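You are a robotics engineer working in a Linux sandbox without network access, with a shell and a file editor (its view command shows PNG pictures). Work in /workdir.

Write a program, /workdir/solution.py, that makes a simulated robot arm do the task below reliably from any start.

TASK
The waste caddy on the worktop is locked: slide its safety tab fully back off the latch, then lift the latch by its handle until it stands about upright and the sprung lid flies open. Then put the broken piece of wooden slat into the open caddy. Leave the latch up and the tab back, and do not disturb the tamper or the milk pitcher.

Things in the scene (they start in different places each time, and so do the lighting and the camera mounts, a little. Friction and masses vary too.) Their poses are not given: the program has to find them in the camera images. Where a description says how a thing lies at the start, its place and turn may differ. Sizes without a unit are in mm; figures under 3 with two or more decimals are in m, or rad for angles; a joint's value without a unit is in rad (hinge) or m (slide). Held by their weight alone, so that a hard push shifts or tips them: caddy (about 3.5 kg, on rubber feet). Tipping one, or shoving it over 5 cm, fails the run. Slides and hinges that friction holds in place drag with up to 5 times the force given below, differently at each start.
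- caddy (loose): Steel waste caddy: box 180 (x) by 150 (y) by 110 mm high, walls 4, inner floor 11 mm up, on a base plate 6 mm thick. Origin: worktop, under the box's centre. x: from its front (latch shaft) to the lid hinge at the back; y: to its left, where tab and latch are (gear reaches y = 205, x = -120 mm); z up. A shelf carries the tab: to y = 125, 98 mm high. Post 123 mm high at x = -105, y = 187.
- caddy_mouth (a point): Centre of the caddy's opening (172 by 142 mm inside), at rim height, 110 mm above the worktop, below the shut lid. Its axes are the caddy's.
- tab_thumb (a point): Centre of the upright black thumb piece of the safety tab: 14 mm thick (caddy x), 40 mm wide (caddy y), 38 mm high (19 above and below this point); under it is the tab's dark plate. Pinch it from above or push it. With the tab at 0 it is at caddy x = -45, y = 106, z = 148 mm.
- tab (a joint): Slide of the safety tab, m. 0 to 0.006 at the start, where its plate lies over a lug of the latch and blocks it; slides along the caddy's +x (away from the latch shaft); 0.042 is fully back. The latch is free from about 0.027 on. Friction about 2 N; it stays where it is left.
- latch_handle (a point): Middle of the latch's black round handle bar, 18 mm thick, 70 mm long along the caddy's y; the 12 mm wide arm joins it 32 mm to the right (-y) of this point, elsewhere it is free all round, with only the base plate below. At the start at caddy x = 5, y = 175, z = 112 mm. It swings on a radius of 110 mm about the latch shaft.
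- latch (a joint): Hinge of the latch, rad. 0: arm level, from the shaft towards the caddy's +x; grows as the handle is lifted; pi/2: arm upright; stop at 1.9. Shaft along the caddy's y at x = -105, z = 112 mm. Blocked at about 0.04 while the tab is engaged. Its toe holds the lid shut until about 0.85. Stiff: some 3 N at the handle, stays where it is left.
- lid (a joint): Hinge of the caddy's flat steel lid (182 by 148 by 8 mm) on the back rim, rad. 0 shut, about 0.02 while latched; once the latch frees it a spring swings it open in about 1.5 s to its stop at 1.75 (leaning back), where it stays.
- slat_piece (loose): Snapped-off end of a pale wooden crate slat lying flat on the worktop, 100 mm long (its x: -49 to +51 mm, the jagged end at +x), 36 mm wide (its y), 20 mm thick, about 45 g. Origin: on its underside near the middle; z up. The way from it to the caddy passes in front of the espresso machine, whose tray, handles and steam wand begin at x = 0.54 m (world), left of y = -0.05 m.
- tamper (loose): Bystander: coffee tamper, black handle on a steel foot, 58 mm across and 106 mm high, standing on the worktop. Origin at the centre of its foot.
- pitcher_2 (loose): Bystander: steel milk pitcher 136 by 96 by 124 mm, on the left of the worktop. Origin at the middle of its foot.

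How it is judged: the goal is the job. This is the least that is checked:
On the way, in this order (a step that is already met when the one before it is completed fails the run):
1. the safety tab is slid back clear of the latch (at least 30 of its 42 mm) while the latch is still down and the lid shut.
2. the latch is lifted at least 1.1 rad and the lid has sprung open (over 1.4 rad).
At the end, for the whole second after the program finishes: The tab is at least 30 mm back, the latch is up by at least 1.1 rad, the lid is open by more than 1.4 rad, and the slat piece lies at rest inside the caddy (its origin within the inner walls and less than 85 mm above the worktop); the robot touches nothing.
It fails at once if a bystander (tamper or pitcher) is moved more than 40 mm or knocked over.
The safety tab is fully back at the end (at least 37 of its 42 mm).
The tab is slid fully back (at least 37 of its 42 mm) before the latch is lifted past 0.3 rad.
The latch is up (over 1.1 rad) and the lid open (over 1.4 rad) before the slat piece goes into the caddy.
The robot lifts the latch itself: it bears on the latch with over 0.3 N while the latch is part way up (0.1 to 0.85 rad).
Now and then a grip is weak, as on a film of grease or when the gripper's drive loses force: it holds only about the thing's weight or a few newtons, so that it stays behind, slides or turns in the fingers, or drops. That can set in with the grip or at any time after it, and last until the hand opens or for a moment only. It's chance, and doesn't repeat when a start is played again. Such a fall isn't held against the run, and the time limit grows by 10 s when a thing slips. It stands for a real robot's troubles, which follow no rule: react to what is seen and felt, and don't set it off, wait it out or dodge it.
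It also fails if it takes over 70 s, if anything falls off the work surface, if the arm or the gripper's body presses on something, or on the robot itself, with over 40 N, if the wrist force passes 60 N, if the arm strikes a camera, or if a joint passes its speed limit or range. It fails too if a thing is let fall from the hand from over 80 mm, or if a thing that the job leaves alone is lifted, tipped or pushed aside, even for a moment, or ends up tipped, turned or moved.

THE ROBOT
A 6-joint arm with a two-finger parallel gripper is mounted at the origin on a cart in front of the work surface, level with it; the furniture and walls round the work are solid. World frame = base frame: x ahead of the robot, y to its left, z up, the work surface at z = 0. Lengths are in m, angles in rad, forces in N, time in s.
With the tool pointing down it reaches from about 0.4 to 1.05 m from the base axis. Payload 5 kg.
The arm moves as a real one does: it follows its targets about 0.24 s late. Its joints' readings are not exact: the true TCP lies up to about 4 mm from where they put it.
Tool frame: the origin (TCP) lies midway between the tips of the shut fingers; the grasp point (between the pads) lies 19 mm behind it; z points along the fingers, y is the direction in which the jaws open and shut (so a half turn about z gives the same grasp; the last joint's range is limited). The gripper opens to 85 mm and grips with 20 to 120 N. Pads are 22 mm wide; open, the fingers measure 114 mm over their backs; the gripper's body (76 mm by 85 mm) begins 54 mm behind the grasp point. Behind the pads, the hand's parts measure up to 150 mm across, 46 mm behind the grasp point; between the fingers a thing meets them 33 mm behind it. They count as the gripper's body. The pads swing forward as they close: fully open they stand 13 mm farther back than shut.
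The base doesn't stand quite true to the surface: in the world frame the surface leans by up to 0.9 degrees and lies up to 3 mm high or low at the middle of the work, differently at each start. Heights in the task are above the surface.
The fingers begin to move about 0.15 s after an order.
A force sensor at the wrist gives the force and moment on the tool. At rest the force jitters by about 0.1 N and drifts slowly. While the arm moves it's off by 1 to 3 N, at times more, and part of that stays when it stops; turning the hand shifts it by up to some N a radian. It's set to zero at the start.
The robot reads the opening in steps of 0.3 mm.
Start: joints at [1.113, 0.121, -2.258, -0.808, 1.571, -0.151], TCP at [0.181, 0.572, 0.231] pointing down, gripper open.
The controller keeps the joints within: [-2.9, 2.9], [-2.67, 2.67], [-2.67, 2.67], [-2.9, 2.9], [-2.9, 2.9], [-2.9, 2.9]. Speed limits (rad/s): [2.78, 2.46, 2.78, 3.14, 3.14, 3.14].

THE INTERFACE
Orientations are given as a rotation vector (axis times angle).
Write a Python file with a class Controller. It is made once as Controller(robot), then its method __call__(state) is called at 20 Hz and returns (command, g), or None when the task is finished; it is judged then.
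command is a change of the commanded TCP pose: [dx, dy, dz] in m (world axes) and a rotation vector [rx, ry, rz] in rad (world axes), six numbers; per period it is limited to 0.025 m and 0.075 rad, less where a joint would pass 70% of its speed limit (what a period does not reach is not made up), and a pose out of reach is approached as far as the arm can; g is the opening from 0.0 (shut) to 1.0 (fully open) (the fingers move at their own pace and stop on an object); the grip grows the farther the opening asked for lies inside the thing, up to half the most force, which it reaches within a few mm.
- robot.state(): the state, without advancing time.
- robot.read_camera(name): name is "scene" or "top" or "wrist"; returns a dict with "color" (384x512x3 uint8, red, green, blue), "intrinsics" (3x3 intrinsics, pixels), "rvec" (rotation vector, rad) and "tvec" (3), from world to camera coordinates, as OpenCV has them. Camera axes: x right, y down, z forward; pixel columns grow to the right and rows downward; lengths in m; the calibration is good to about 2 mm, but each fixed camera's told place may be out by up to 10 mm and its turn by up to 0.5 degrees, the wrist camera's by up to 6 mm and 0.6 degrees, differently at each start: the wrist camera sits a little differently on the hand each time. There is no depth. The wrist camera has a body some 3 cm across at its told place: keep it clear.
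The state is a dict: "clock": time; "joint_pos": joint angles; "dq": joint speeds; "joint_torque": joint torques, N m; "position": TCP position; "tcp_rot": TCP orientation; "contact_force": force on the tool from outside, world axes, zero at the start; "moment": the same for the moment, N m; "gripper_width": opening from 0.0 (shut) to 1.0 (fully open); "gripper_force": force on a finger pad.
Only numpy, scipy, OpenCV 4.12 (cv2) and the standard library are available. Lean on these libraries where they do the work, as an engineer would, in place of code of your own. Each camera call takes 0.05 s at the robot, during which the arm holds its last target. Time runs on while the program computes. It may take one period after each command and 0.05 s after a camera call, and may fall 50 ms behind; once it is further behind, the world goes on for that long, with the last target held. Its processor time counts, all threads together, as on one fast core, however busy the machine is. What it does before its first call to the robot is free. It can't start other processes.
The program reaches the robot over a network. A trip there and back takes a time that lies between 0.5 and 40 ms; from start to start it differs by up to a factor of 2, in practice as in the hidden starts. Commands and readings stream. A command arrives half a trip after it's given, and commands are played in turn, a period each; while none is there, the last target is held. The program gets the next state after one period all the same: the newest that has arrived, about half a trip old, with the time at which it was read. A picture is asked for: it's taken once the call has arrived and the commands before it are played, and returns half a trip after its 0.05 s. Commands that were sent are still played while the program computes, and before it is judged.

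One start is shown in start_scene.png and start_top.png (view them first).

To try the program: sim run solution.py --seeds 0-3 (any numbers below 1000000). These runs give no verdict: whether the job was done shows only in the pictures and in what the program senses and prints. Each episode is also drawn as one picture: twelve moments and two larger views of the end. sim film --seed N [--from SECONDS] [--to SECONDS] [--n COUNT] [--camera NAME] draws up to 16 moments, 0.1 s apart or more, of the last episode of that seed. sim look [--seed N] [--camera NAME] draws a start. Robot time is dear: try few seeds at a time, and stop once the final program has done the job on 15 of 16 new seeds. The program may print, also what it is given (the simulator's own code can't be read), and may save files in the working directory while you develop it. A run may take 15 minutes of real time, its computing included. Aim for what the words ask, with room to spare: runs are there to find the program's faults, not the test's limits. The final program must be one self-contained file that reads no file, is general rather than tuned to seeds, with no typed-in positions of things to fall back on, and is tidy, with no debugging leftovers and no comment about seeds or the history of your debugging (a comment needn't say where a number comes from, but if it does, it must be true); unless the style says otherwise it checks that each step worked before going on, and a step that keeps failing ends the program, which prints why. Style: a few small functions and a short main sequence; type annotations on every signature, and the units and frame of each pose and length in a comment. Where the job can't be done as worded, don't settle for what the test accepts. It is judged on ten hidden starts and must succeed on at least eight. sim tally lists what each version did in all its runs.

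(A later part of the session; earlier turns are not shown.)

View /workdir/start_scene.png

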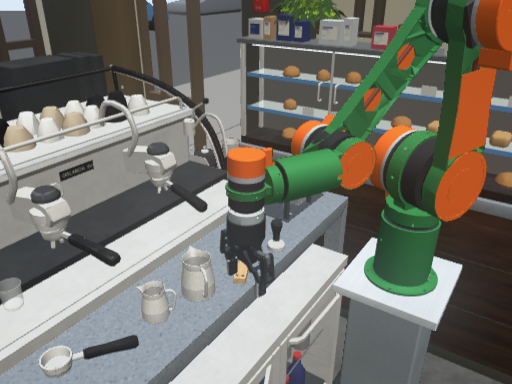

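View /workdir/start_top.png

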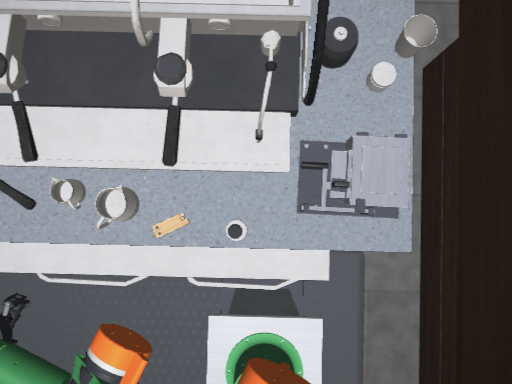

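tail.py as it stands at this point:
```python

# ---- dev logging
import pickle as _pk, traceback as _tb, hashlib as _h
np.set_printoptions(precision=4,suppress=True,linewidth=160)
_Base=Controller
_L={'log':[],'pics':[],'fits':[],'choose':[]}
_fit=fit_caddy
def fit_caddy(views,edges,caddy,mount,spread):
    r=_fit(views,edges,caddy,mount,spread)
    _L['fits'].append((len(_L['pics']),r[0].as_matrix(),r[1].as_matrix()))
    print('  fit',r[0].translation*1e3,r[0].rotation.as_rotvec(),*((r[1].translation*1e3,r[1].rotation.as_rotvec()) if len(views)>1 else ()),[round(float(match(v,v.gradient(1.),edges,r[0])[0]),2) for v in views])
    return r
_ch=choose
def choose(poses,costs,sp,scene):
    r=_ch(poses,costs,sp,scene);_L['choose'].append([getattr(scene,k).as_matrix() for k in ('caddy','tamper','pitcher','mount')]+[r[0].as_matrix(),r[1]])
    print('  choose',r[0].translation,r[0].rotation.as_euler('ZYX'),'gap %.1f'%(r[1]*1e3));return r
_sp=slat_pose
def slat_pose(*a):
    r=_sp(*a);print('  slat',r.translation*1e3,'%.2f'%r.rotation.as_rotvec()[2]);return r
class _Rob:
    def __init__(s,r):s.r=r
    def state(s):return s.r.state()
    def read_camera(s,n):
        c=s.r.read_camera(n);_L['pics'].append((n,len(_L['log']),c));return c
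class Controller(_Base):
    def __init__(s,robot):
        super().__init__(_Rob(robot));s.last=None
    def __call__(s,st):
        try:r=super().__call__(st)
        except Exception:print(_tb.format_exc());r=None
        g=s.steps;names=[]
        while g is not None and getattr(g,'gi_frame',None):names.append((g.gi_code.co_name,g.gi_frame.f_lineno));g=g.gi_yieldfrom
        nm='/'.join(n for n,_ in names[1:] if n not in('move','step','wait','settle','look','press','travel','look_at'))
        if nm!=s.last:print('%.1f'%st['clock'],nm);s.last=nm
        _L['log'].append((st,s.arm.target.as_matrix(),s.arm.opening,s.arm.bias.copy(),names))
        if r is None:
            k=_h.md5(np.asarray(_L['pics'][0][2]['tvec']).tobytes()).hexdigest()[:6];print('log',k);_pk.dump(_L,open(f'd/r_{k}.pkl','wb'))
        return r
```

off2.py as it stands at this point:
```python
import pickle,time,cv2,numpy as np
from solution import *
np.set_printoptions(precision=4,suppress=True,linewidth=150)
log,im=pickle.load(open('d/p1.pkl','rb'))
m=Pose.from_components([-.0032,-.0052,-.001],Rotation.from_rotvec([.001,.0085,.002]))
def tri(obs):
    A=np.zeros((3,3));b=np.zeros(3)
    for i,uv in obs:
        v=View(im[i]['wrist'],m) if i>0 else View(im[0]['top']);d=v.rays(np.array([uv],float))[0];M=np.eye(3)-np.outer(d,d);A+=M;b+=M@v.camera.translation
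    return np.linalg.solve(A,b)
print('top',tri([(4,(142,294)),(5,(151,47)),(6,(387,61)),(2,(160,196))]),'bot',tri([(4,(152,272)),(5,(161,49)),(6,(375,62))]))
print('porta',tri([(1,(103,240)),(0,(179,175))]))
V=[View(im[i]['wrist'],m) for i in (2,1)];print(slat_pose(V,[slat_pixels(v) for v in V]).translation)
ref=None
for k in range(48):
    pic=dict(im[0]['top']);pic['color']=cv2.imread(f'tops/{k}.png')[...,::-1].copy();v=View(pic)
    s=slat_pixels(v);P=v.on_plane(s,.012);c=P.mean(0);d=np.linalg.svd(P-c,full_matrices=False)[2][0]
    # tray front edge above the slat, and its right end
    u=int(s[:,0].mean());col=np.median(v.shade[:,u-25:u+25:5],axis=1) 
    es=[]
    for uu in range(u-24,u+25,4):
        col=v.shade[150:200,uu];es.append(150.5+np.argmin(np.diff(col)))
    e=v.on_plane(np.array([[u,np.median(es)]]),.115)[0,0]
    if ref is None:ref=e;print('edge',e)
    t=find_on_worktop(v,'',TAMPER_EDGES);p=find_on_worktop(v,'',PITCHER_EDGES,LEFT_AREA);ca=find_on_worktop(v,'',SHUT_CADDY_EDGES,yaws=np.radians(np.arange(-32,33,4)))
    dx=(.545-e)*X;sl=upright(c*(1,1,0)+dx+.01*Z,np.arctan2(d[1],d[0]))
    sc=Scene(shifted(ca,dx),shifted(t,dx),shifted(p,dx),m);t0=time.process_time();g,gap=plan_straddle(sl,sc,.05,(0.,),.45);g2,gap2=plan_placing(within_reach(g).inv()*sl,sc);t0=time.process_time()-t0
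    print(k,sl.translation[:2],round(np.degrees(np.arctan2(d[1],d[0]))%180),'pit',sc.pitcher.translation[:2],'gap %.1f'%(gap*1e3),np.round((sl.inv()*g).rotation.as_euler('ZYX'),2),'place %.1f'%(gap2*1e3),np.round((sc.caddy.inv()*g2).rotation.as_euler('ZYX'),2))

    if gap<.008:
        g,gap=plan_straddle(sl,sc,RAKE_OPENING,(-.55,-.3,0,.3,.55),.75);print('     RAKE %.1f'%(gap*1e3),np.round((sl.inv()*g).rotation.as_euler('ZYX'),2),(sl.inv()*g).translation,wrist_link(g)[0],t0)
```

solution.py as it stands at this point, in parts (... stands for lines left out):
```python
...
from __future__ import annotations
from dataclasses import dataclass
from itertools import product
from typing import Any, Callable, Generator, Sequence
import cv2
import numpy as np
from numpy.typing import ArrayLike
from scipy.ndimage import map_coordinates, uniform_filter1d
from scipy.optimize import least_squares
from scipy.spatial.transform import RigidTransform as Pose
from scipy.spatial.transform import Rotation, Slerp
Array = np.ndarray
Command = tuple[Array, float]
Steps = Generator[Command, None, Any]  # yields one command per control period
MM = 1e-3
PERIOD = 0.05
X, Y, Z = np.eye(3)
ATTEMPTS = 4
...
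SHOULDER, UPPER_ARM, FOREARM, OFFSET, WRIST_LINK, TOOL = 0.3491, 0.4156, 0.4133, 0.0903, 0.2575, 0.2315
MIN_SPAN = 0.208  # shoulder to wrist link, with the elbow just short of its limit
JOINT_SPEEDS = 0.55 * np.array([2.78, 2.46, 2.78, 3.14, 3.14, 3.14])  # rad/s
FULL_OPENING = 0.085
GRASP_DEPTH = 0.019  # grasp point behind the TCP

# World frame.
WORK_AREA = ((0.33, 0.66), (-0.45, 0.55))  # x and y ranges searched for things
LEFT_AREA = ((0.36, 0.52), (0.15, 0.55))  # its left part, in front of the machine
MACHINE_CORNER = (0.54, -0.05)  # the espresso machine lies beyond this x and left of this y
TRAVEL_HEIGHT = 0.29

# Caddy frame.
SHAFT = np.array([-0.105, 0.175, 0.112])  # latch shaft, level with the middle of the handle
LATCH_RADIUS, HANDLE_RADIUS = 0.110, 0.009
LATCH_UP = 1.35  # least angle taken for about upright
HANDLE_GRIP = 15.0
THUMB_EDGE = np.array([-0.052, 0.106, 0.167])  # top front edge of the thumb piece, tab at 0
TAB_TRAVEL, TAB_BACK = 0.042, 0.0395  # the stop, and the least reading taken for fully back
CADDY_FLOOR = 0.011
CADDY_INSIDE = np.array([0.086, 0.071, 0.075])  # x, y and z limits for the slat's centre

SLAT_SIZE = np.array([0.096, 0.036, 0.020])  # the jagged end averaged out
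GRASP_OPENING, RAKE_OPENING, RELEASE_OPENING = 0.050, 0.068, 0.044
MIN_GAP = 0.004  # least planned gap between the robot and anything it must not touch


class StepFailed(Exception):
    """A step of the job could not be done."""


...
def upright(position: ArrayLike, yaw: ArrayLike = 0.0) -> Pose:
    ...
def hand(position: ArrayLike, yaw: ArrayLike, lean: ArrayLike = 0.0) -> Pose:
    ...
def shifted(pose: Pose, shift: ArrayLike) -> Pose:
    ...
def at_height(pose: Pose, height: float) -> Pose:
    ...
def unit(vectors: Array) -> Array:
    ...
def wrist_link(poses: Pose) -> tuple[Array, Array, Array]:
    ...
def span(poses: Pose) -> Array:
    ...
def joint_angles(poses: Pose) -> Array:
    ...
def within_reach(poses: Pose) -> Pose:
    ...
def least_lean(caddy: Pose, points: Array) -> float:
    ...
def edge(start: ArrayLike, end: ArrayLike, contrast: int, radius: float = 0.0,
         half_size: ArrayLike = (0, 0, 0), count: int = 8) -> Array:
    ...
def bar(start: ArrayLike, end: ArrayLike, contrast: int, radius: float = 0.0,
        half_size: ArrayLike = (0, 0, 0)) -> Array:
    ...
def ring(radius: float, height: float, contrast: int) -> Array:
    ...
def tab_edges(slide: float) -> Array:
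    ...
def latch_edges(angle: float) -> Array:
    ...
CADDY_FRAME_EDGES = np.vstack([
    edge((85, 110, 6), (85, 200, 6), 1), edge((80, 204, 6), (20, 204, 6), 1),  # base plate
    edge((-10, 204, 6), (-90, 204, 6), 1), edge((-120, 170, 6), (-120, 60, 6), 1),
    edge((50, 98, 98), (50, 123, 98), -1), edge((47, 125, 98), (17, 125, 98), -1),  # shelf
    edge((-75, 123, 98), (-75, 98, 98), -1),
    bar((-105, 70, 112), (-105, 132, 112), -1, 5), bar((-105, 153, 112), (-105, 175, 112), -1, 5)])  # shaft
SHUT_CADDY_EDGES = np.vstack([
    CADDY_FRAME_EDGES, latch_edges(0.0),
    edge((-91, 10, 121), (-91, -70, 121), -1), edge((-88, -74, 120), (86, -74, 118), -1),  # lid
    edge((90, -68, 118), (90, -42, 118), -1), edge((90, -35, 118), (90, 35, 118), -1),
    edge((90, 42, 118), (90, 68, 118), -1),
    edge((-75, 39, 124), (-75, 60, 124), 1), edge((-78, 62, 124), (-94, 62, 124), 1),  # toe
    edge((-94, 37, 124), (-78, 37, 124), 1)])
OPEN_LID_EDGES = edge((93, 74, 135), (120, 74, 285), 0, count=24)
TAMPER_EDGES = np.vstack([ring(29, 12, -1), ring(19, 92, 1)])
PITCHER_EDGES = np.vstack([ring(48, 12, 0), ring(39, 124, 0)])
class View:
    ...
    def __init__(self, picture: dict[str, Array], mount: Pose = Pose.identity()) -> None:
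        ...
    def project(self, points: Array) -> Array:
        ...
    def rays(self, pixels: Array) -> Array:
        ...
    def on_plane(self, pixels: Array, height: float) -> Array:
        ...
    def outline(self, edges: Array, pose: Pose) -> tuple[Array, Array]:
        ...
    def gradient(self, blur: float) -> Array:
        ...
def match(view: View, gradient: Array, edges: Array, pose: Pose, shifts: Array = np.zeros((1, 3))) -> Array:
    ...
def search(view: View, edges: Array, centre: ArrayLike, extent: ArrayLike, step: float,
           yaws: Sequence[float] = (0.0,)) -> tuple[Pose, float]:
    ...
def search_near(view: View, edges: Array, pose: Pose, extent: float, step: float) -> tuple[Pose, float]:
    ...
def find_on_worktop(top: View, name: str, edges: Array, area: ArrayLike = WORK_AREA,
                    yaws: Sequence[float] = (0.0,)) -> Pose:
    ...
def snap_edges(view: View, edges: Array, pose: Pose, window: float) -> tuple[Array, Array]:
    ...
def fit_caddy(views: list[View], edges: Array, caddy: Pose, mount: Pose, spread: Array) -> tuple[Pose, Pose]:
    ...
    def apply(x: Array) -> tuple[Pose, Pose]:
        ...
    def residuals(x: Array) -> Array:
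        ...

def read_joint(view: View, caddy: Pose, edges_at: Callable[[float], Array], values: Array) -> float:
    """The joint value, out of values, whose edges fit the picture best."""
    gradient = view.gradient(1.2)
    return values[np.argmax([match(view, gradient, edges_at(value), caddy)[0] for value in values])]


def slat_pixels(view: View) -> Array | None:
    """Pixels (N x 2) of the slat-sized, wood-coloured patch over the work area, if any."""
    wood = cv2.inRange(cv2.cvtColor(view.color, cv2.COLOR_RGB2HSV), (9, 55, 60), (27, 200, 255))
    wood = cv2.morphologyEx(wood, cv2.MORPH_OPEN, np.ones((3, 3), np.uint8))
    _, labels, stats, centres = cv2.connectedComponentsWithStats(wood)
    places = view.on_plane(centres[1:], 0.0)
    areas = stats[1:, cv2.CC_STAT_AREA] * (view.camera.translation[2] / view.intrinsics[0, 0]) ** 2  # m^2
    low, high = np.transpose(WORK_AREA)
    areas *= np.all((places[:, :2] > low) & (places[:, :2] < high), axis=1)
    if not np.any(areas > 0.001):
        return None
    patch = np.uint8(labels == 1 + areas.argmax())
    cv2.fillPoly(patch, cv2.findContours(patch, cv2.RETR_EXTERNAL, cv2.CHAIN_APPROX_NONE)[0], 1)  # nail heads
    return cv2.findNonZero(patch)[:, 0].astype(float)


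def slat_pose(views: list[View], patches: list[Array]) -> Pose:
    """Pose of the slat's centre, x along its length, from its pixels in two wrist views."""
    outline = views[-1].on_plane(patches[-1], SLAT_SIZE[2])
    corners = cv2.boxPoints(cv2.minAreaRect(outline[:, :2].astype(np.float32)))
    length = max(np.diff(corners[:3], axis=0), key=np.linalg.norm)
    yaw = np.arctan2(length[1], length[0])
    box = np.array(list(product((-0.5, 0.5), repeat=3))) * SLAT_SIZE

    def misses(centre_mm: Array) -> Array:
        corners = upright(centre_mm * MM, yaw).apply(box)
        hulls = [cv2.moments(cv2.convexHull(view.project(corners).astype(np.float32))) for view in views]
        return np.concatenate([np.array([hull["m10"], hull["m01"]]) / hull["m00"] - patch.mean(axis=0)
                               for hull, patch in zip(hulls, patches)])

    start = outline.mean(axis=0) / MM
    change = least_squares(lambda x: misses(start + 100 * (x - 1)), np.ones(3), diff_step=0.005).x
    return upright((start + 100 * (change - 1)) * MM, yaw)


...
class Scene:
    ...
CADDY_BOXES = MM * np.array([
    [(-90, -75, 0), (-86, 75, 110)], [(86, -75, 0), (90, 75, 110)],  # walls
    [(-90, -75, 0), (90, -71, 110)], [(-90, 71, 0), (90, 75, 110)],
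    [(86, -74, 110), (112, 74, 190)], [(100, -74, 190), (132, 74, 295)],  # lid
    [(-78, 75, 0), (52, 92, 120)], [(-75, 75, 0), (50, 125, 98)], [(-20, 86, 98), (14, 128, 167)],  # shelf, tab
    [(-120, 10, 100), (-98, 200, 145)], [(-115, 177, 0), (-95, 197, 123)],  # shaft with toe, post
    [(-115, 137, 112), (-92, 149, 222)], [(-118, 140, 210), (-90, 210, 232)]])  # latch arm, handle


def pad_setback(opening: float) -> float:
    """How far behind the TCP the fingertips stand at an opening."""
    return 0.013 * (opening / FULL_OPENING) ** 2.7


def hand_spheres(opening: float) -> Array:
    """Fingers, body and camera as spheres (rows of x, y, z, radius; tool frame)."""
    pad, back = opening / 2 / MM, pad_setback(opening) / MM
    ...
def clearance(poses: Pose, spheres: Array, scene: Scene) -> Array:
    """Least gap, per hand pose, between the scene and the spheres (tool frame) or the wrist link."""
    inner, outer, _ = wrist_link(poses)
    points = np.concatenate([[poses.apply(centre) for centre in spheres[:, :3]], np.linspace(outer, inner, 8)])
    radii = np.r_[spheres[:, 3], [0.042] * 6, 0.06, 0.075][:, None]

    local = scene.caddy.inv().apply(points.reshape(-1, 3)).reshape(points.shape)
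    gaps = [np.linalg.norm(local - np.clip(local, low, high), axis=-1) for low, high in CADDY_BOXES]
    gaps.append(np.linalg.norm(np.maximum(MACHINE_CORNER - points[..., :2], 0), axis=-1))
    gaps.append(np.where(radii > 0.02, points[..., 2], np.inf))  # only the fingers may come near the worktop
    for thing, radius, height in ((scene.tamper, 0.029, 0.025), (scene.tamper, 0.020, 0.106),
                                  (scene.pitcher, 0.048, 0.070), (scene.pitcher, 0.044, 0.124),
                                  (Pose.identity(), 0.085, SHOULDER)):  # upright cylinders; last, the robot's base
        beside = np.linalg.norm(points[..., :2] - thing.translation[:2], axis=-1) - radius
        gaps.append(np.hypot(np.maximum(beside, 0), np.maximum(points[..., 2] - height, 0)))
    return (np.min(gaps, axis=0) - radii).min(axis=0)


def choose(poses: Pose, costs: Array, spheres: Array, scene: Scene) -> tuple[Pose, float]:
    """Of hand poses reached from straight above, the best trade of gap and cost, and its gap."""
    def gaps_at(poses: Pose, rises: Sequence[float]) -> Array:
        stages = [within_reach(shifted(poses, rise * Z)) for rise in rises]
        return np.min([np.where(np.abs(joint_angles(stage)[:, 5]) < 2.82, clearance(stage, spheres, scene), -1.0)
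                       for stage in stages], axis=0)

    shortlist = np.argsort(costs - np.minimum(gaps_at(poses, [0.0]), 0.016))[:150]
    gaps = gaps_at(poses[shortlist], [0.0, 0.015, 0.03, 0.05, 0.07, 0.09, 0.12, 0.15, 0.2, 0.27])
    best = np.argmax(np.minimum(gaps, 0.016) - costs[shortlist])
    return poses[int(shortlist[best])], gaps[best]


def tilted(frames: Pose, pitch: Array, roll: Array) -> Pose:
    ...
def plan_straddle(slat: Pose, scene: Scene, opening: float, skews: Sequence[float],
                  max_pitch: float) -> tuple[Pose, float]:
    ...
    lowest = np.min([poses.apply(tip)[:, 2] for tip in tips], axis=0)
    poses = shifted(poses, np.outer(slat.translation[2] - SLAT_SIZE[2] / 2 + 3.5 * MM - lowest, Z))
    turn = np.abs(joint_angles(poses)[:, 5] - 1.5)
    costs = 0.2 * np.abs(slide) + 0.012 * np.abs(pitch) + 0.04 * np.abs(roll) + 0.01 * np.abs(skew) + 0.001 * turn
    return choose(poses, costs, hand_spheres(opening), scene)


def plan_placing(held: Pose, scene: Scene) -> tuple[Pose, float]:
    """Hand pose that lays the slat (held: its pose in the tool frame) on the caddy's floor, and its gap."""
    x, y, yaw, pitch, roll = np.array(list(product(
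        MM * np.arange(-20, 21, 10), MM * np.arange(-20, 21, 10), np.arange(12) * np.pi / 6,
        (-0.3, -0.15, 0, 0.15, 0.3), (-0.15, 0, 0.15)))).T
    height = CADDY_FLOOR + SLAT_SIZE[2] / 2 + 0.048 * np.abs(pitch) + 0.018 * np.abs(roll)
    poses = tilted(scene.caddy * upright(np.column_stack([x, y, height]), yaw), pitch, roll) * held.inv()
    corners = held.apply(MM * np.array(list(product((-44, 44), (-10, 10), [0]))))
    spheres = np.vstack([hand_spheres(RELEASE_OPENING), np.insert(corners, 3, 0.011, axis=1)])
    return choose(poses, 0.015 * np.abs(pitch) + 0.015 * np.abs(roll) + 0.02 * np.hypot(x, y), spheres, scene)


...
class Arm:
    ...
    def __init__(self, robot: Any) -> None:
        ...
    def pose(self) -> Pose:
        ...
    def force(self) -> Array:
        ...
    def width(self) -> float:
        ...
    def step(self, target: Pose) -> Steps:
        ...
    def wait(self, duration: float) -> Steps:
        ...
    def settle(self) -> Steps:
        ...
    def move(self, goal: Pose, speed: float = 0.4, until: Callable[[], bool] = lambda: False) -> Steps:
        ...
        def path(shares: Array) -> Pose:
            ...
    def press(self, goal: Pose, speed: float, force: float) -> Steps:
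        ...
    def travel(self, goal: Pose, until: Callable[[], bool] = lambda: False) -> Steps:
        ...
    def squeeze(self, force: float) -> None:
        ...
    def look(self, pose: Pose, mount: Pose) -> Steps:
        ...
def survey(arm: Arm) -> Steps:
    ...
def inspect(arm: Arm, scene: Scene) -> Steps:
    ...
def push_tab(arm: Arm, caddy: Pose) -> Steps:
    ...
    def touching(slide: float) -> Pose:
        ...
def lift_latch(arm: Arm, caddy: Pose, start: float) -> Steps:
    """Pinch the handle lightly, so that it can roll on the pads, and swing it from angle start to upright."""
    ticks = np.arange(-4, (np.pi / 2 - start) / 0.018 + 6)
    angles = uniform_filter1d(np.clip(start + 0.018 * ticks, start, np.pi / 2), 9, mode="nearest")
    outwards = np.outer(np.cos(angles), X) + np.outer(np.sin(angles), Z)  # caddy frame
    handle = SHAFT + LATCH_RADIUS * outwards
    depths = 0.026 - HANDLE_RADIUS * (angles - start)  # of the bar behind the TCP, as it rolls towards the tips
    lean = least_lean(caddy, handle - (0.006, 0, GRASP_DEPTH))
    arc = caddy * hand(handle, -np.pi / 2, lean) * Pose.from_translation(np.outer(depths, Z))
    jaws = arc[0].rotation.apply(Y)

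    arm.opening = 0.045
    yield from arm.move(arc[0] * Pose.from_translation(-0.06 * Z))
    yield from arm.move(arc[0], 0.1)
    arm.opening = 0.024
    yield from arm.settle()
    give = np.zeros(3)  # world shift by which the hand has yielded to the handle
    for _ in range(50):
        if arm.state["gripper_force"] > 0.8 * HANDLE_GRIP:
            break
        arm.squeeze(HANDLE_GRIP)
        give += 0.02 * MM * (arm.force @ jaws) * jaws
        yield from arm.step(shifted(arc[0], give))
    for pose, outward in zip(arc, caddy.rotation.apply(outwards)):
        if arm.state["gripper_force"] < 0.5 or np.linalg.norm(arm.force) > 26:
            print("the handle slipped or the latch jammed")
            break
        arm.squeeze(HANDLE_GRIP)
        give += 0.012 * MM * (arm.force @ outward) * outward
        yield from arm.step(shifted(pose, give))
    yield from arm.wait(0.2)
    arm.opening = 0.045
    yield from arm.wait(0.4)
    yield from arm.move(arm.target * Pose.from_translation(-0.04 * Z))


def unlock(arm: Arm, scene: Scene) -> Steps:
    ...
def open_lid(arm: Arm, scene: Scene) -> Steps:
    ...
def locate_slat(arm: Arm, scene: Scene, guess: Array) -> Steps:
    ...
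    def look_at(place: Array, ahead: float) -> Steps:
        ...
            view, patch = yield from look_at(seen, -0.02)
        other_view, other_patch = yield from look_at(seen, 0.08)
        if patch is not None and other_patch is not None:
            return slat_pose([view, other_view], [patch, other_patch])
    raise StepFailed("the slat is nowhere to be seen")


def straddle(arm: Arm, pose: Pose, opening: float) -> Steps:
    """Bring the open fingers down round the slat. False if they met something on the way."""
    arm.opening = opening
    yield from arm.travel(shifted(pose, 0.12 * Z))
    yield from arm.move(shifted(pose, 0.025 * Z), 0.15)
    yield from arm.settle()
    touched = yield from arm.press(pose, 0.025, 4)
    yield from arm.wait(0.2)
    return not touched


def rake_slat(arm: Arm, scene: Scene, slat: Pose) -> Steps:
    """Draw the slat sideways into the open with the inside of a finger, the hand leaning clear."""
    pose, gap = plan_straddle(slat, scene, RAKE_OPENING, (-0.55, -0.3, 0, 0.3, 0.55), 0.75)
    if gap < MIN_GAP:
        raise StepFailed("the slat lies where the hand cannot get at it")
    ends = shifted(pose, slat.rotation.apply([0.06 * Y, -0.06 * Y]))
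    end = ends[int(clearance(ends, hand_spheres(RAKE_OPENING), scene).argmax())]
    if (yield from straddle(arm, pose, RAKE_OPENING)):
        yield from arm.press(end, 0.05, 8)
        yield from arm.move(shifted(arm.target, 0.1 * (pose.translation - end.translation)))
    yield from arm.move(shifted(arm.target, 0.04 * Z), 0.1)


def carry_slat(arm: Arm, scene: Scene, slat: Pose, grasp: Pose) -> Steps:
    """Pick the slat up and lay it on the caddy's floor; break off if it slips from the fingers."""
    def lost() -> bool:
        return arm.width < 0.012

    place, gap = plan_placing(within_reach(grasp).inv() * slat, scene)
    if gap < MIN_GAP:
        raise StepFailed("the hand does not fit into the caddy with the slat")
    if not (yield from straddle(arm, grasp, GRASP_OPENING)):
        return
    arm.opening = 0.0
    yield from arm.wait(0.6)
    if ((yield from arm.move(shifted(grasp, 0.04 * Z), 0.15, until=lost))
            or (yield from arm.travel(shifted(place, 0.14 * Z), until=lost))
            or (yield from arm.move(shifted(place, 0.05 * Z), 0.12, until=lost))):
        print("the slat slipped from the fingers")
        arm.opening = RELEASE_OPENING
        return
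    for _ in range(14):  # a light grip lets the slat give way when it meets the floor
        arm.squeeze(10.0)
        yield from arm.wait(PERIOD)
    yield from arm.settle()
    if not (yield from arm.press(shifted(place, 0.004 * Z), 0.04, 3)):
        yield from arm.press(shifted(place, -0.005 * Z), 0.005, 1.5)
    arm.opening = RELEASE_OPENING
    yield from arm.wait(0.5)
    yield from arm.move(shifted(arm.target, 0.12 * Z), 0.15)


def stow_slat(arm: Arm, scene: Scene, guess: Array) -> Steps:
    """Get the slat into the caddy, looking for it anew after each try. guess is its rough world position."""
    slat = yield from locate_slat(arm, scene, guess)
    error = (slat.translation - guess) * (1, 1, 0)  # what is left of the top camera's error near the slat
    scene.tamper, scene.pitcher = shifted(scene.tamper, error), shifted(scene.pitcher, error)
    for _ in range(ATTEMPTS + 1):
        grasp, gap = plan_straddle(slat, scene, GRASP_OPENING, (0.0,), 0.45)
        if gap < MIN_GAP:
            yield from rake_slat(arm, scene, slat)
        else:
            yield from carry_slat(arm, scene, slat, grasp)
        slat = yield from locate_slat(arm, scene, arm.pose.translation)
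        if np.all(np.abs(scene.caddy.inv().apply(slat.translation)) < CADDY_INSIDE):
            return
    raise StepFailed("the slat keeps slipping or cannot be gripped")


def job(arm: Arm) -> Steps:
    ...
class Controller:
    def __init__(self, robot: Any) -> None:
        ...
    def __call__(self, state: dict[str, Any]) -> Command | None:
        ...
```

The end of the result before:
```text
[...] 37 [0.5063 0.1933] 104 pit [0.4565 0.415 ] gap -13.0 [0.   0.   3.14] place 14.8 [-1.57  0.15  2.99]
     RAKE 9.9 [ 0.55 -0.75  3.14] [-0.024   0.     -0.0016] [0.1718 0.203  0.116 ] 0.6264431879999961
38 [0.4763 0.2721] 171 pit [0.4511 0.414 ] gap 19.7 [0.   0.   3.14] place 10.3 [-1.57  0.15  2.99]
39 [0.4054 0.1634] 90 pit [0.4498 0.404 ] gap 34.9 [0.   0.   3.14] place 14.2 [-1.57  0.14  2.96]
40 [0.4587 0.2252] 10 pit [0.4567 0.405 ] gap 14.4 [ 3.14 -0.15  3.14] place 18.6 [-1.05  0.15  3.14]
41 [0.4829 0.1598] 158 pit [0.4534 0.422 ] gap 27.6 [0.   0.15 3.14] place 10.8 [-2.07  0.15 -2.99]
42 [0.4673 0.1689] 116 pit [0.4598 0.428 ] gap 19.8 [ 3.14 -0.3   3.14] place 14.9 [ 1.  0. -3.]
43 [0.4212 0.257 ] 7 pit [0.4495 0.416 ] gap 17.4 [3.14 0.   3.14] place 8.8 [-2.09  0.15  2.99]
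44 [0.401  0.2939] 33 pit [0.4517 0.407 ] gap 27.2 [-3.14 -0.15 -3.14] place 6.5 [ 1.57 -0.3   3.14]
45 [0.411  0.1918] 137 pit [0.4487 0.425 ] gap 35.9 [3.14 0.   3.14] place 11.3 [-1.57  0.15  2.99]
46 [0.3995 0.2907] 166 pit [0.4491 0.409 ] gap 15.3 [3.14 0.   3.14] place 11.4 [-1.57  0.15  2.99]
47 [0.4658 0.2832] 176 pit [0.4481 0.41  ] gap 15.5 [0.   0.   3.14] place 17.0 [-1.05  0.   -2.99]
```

```bash
cd /workdir; python3 - <<'E'
s=open('solution.py').read()
s=s.replace('''MACHINE_CORNER = (0.54, -0.05)  # the espresso machine lies beyond this x and left of this y\n''','')
s=s.replace("0.050, 0.068, 0.044","0.050, 0.044").replace("GRASP_OPENING, RAKE_OPENING, RELEASE_OPENING","GRASP_OPENING, RELEASE_OPENING")
a=s.index('def slat_pixels');b=s.index('def slat_pose')
s=s[:a]+'''def slat_pixels(view: View) -> Array | None:
    """Pixels (N x 2) of the pale, slat-sized, wood-coloured patch over the work area, if any."""
    hsv = cv2.cvtColor(view.color, cv2.COLOR_RGB2HSV)
    wood = cv2.morphologyEx(cv2.inRange(hsv, (9, 55, 60), (27, 200, 255)), cv2.MORPH_OPEN, np.ones((3, 3), np.uint8))
    low, high = np.transpose(WORK_AREA)
    found = []
    for contour in cv2.findContours(wood, cv2.RETR_EXTERNAL, cv2.CHAIN_APPROX_NONE)[0]:
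        outline = view.on_plane(contour[:, 0], 0.0)[:, :2].astype(np.float32)
        centre = outline.mean(axis=0)
        if 0.001 < cv2.contourArea(outline) < 0.012 and np.all((low < centre) & (centre < high)):
            patch = cv2.fillPoly(np.zeros_like(wood), [contour], 1)
            found.append((cv2.mean(hsv, patch)[2], cv2.findNonZero(patch)[:, 0].astype(float)))
    brightness, pixels = max(found, key=lambda item: item[0], default=(0, None))
    return pixels if brightness > 115 else None


'''+s[b:]
s=s.replace('''

def pad_setback''','''
# The espresso machine, which is part of the furniture (mm, world frame).
MACHINE_BOXES = MM * np.array([
    [(540, -55, 72), (900, 900, 122)], [(580, -55, 0), (900, 900, 72)],  # overhanging tray, and its foot
    [(550, 200, 122), (900, 900, 260)], [(600, -80, 122), (900, 900, 600)]])  # handles, steam wand


def pad_setback''')
s=s.replace('''    gaps = [np.linalg.norm(local - np.clip(local, low, high), axis=-1) for low, high in CADDY_BOXES]
    gaps.append(np.linalg.norm(np.maximum(MACHINE_CORNER - points[..., :2], 0), axis=-1))
''','''    gaps = [np.linalg.norm(places - np.clip(places, low, high), axis=-1)
            for places, boxes in ((local, CADDY_BOXES), (points, MACHINE_BOXES)) for low, high in boxes]
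''')
s=s.replace("(scene.pitcher, 0.048, 0.070), (scene.pitcher, 0.044, 0.124),","(scene.pitcher, 0.048, 0.124), (shifted(scene.pitcher, 0.03 * X), 0.032, 0.124),")
s=s.replace("# upright cylinders; last, the robot's base","# upright cylinders: tamper, pitcher and spout, own base")
a=s.index('def choose');b=s.index('def plan_placing')
s=s[:a]+'''def backed_off(poses: Pose, distance: float) -> Pose:
    """Hand poses drawn back along the fingers."""
    return poses * Pose.from_translation(-distance * Z)


def way_in(poses: Pose) -> list[Pose]:
    """Stages of the way to hand poses, last first: straight down, then along the fingers."""
    stages = [backed_off(poses, APPROACH * share) for share in np.linspace(0, 1, 7)]
    return stages + way_up(stages[-1])[1:]


def way_up(poses: Pose) -> list[Pose]:
    """Stages of the way straight up from hand poses."""
    return [shifted(poses, rise * Z) for rise in (0.0, 0.015, 0.03, 0.05, 0.07, 0.09, 0.12, 0.16, 0.2)]


def choose(poses: Pose, costs: Array, way: Callable[[Pose], list[Pose]], spheres: Array,
           scene: Scene) -> tuple[Pose, float]:
    """The hand pose with the best trade of cost and gap all along its way, and that gap."""
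    def gaps_at(stage: Pose) -> Array:
        stage = within_reach(stage)
        return np.where(np.abs(joint_angles(stage)[:, 5]) < 2.82, clearance(stage, spheres, scene), -1.0)

    shortlist = np.argsort(costs - np.minimum(gaps_at(poses), AMPLE_GAP))[:120]
    gaps = np.min([gaps_at(stage) for stage in way(poses[shortlist])], axis=0)
    best = np.argmax(np.minimum(gaps, AMPLE_GAP) - costs[shortlist])
    return poses[int(shortlist[best])], gaps[best]


def tilted(frames: Pose, pitch: Array, roll: Array) -> Pose:
    """Frames turned about their own y by pitch, then about their own x by roll."""
    return frames * Pose.from_rotation(Rotation.from_euler("YX", np.column_stack([pitch, roll])))


def lowered(poses: Pose, opening: float, slat: Pose) -> Pose:
    """Hand poses moved up or down until the fingertips just clear the slat's underside."""
    tips = product((-0.011, 0.011), (-opening / 2 - 0.007, opening / 2 + 0.007), [-pad_setback(opening)])
    lowest = np.min([poses.apply(tip)[:, 2] for tip in tips], axis=0)
    return shifted(poses, np.outer(slat.translation[2] - SLAT_SIZE[2] / 2 + 5 * MM - lowest, Z))


def plan_grasp(slat: Pose, scene: Scene) -> tuple[Pose, float]:
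    """Hand pose with the jaws square across the slat, and its gap to the scene."""
    yaw, slide, pitch, roll = np.array(list(product(
        (0, np.pi), MM * np.arange(-24, 25, 12), np.arange(-3, 4) * 0.15, (-0.15, 0, 0.15)))).T
    poses = lowered(tilted(slat * hand(np.outer(slide, X), yaw), pitch, roll), SLAT_SIZE[1], slat)
    turn = np.abs(joint_angles(poses)[:, 5] - 1.5)
    costs = 0.2 * np.abs(slide) + 0.012 * np.abs(pitch) + 0.04 * np.abs(roll) + 0.001 * turn
    return choose(poses, costs, lambda ends: way_in(ends) + way_up(ends), hand_spheres(GRASP_OPENING), scene)


def plan_rake(slat: Pose, pull: Array, scene: Scene) -> tuple[Pose, float]:
    """Pose of the open hand askew over the slat, free to draw it by pull (world), and its gap."""
    side, skew, slide, across, pitch = np.array(list(product(
        (0, np.pi), np.arange(-4, 5) * 0.15, MM * np.arange(-24, 25, 12), MM * np.arange(-20, 21, 4),
        np.arange(-4, 5) * 0.2))).T
    poses = tilted(slat * hand(np.column_stack([slide, across, 0 * slide]), side + skew), pitch, 0 * pitch)
    poses = lowered(poses, FULL_OPENING, slat)
    pads = product((-0.011, 0.011), (-FULL_OPENING / 2, FULL_OPENING / 2), -pad_setback(FULL_OPENING) - MM * np.arange(0, 36, 4))
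    pads = np.array([(slat.inv() * poses).apply(point) for point in pads])  # slat frame
    fits = np.all((np.abs(pads[..., 1]) > SLAT_SIZE[1] / 2 + 3 * MM) | (pads[..., 2] > SLAT_SIZE[2] / 2 + 2 * MM), axis=0)
    costs = 0.2 * np.abs(slide) + 0.1 * np.abs(across) + 0.004 * np.abs(pitch) + 0.004 * np.abs(skew)
    return choose(poses[fits], costs[fits], lambda ends: way_in(ends) + way_up(shifted(ends, pull)),
                  hand_spheres(FULL_OPENING), scene)


'''+s[b:]
s=s.replace("np.hypot(x, y), spheres, scene)","np.hypot(x, y), way_up, spheres, scene)")
s=s.replace("MIN_GAP = 0.004  # least planned gap between the robot and anything it must not touch","MIN_GAP, AMPLE_GAP = 0.004, 0.016  # planned between the robot and anything it must not touch\nAPPROACH = 0.09  # last stretch to the slat, along the fingers")
a=s.index('def straddle');b=s.index('def carry_slat')
s=s[:a]+'''def straddle(arm: Arm, pose: Pose, opening: float) -> Steps:
    """Bring the open fingers down round the slat. False if they met something on the way."""
    arm.opening = opening
    yield from arm.travel(backed_off(pose, APPROACH))
    yield from arm.move(backed_off(pose, 0.03), 0.12)
    yield from arm.settle()
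    if (yield from arm.press(pose, 0.02, 3)):
        print("the fingers met something on the way down")
        yield from arm.move(backed_off(pose, APPROACH), 0.12)
        return False
    yield from arm.wait(0.2)
    return True


def rake_slat(arm: Arm, scene: Scene, slat: Pose) -> Steps:
    """Draw the slat sideways into the open with the inside of a finger, the hand leaning clear."""
    pulls = [pull for pull in slat.rotation.apply([0.065 * Y, -0.065 * Y]) if (slat.translation + pull)[0] > WORKTOP_FRONT + 0.04]
    pull = max(pulls, key=lambda pull: plan_grasp(shifted(slat, 0.7 * pull), scene)[1], default=np.zeros(3))
    pose, gap = plan_rake(slat, pull, scene)
    if gap < MIN_GAP or not pulls:
        raise StepFailed("the slat lies where the hand cannot get at it")
    if (yield from straddle(arm, pose, FULL_OPENING)):
        yield from arm.press(shifted(pose, pull), 0.04, 6)
        yield from arm.move(shifted(arm.target, -0.06 * pull), 0.1)
        yield from arm.move(shifted(arm.target, 0.03 * Z), 0.1)


'''+s[b:]
s=s.replace("plan_straddle(slat, scene, GRASP_OPENING, (0.0,), 0.45)","plan_grasp(slat, scene)")
s=s.replace("TRAVEL_HEIGHT = 0.29","WORKTOP_FRONT = 0.36  # x\nTRAVEL_HEIGHT = 0.29")
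s=s.replace("arc[0] * Pose.from_translation(-0.06 * Z)","backed_off(arc[0], 0.06)").replace("arm.target * Pose.from_translation(-0.04 * Z)","backed_off(arm.target, 0.04)")
open('solution.py','w').write(s)
t=open('tail.py').read()
t=t.replace("costs,sp,scene","costs,way,sp,scene")
open('tail.py','w').write(t)
t=open('off2.py').read()
t=t.replace("plan_straddle(sl,sc,.05,(0.,),.45)","plan_grasp(sl,sc)").replace("g,gap=plan_straddle(sl,sc,RAKE_OPENING,(-.55,-.3,0,.3,.55),.75);","t0=time.process_time();pull=max(sl.rotation.apply([.065*Y,-.065*Y]),key=lambda p:plan_grasp(shifted(sl,.7*p),sc)[1]);g,gap=plan_rake(sl,pull,sc);t0=time.process_time()-t0;")
t=t.replace("wrist_link(g)[0],t0","wrist_link(g)[0],pull,t0").replace("print('porta'","print('wand',tri([(2,(79,279)),(0,(267,152))]),'front',View(im[1]['wrist'],m).on_plane(np.array([[338,20.],[312,370]]),0));print('porta'")
open('off2.py','w').write(t)
E
OMP_NUM_THREADS=1 python3 off2.py | awk '/RAKE|wand/ || ($0 ~ /gap -?[0-9]\./) || /gap -/ || /^(23|3|20|36) / || /place -?[0-9]\./'
```

```text
wand [0.6219 0.0274 0.1389] front [[0.3322 0.0543 0.    ]
1 [0.4775 0.2962] 177 pit [0.4491 0.434 ] gap 18.5 [0.   0.   3.14] place 8.6 [-2.09  0.3   3.14]
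3 [0.4733 0.1739] 11 pit [0.45  0.411] gap 16.3 [ 3.14 -0.15 -2.99] place 8.2 [ 0.52 -0.15 -2.99]
9 [0.5096 0.2067] 102 pit [0.4559 0.401 ] gap -13.6 [0.   0.   3.14] place 8.6 [-2.09  0.3  -3.14]
     RAKE 5.6 [ 0.6  -0.8   3.14] [ 0.012   0.008  -0.0062] [0.1832 0.1978 0.0844] [-0.0636 -0.0135  0.    ] 1.8434826589999993
11 [0.4928 0.1824] 88 pit [0.4539 0.42  ] gap -6.5 [ 3.14  0.   -2.99] place 16.9 [-1.05  0.   -2.99]
     RAKE 5.3 [-2.54 -0.8   3.14] [-0.     -0.008  -0.0062] [0.1848 0.2011 0.1443] [-0.065  0.002  0.   ] 1.6356610820000022
12 [0.5163 0.295 ] 78 pit [0.4579 0.425 ] gap -14.1 [3.14 0.3  3.14] place 15.1 [-2.09  0.15 -3.14]
     RAKE -8.7 [2.69 0.6  3.14] [-0.      0.004  -0.0095] [0.211  0.1409 0.0717] [-0.0637  0.013   0.    ] 1.6896132379999997
18 [0.4879 0.2783] 2 pit [0.4517 0.403 ] gap 8.1 [0.   0.   3.14] place 17.0 [-1.05  0.   -2.99]
20 [0.4794 0.0814] 10 pit [0.4482 0.436 ] gap 11.6 [ 3.14 -0.15  2.99] place 16.2 [2.09 0.   2.99]
23 [0.4579 0.2615] 45 pit [0.4571 0.439 ] gap 26.1 [0.   0.   3.14] place 16.9 [-1.05  0.    3.14]
26 [0.4214 0.2291] 166 pit [0.4519 0.423 ] gap 26.2 [3.14 0.   3.14] place 8.6 [ 1.05 -0.3   3.14]
34 [0.4779 0.2302] 8 pit [0.4473 0.421 ] gap 16.4 [ 3.14 -0.3   3.14] place 6.9 [ 1.05 -0.3   3.14]
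36 [0.4369 0.3097] 161 pit [0.4507 0.405 ] gap 13.3 [ 0.   -0.15  2.99] place 18.0 [-1.57  0.15  2.99]
37 [0.5063 0.1933] 104 pit [0.4565 0.415 ] gap -13.0 [0.   0.   3.14] place 15.0 [-1.57  0.15  2.99]
     RAKE 9.0 [ 0.45 -0.8   3.14] [ 0.      0.     -0.0062] [0.1787 0.2003 0.1157] [-0.0631 -0.0155  0.    ] 1.8367848769999995
41 [0.4829 0.1598] 158 pit [0.4534 0.422 ] gap 18.7 [ 3.14 -0.3   3.14] place 6.9 [ 1.05 -0.3   3.14]
43 [0.4212 0.257 ] 7 pit [0.4495 0.416 ] gap 24.7 [3.14 0.   3.14] place 8.6 [-2.09  0.3  -3.14]
44 [0.401  0.2939] 33 pit [0.4517 0.407 ] gap 25.5 [-3.14 -0.15 -3.14] place 6.5 [ 1.57 -0.3   3.14]
```

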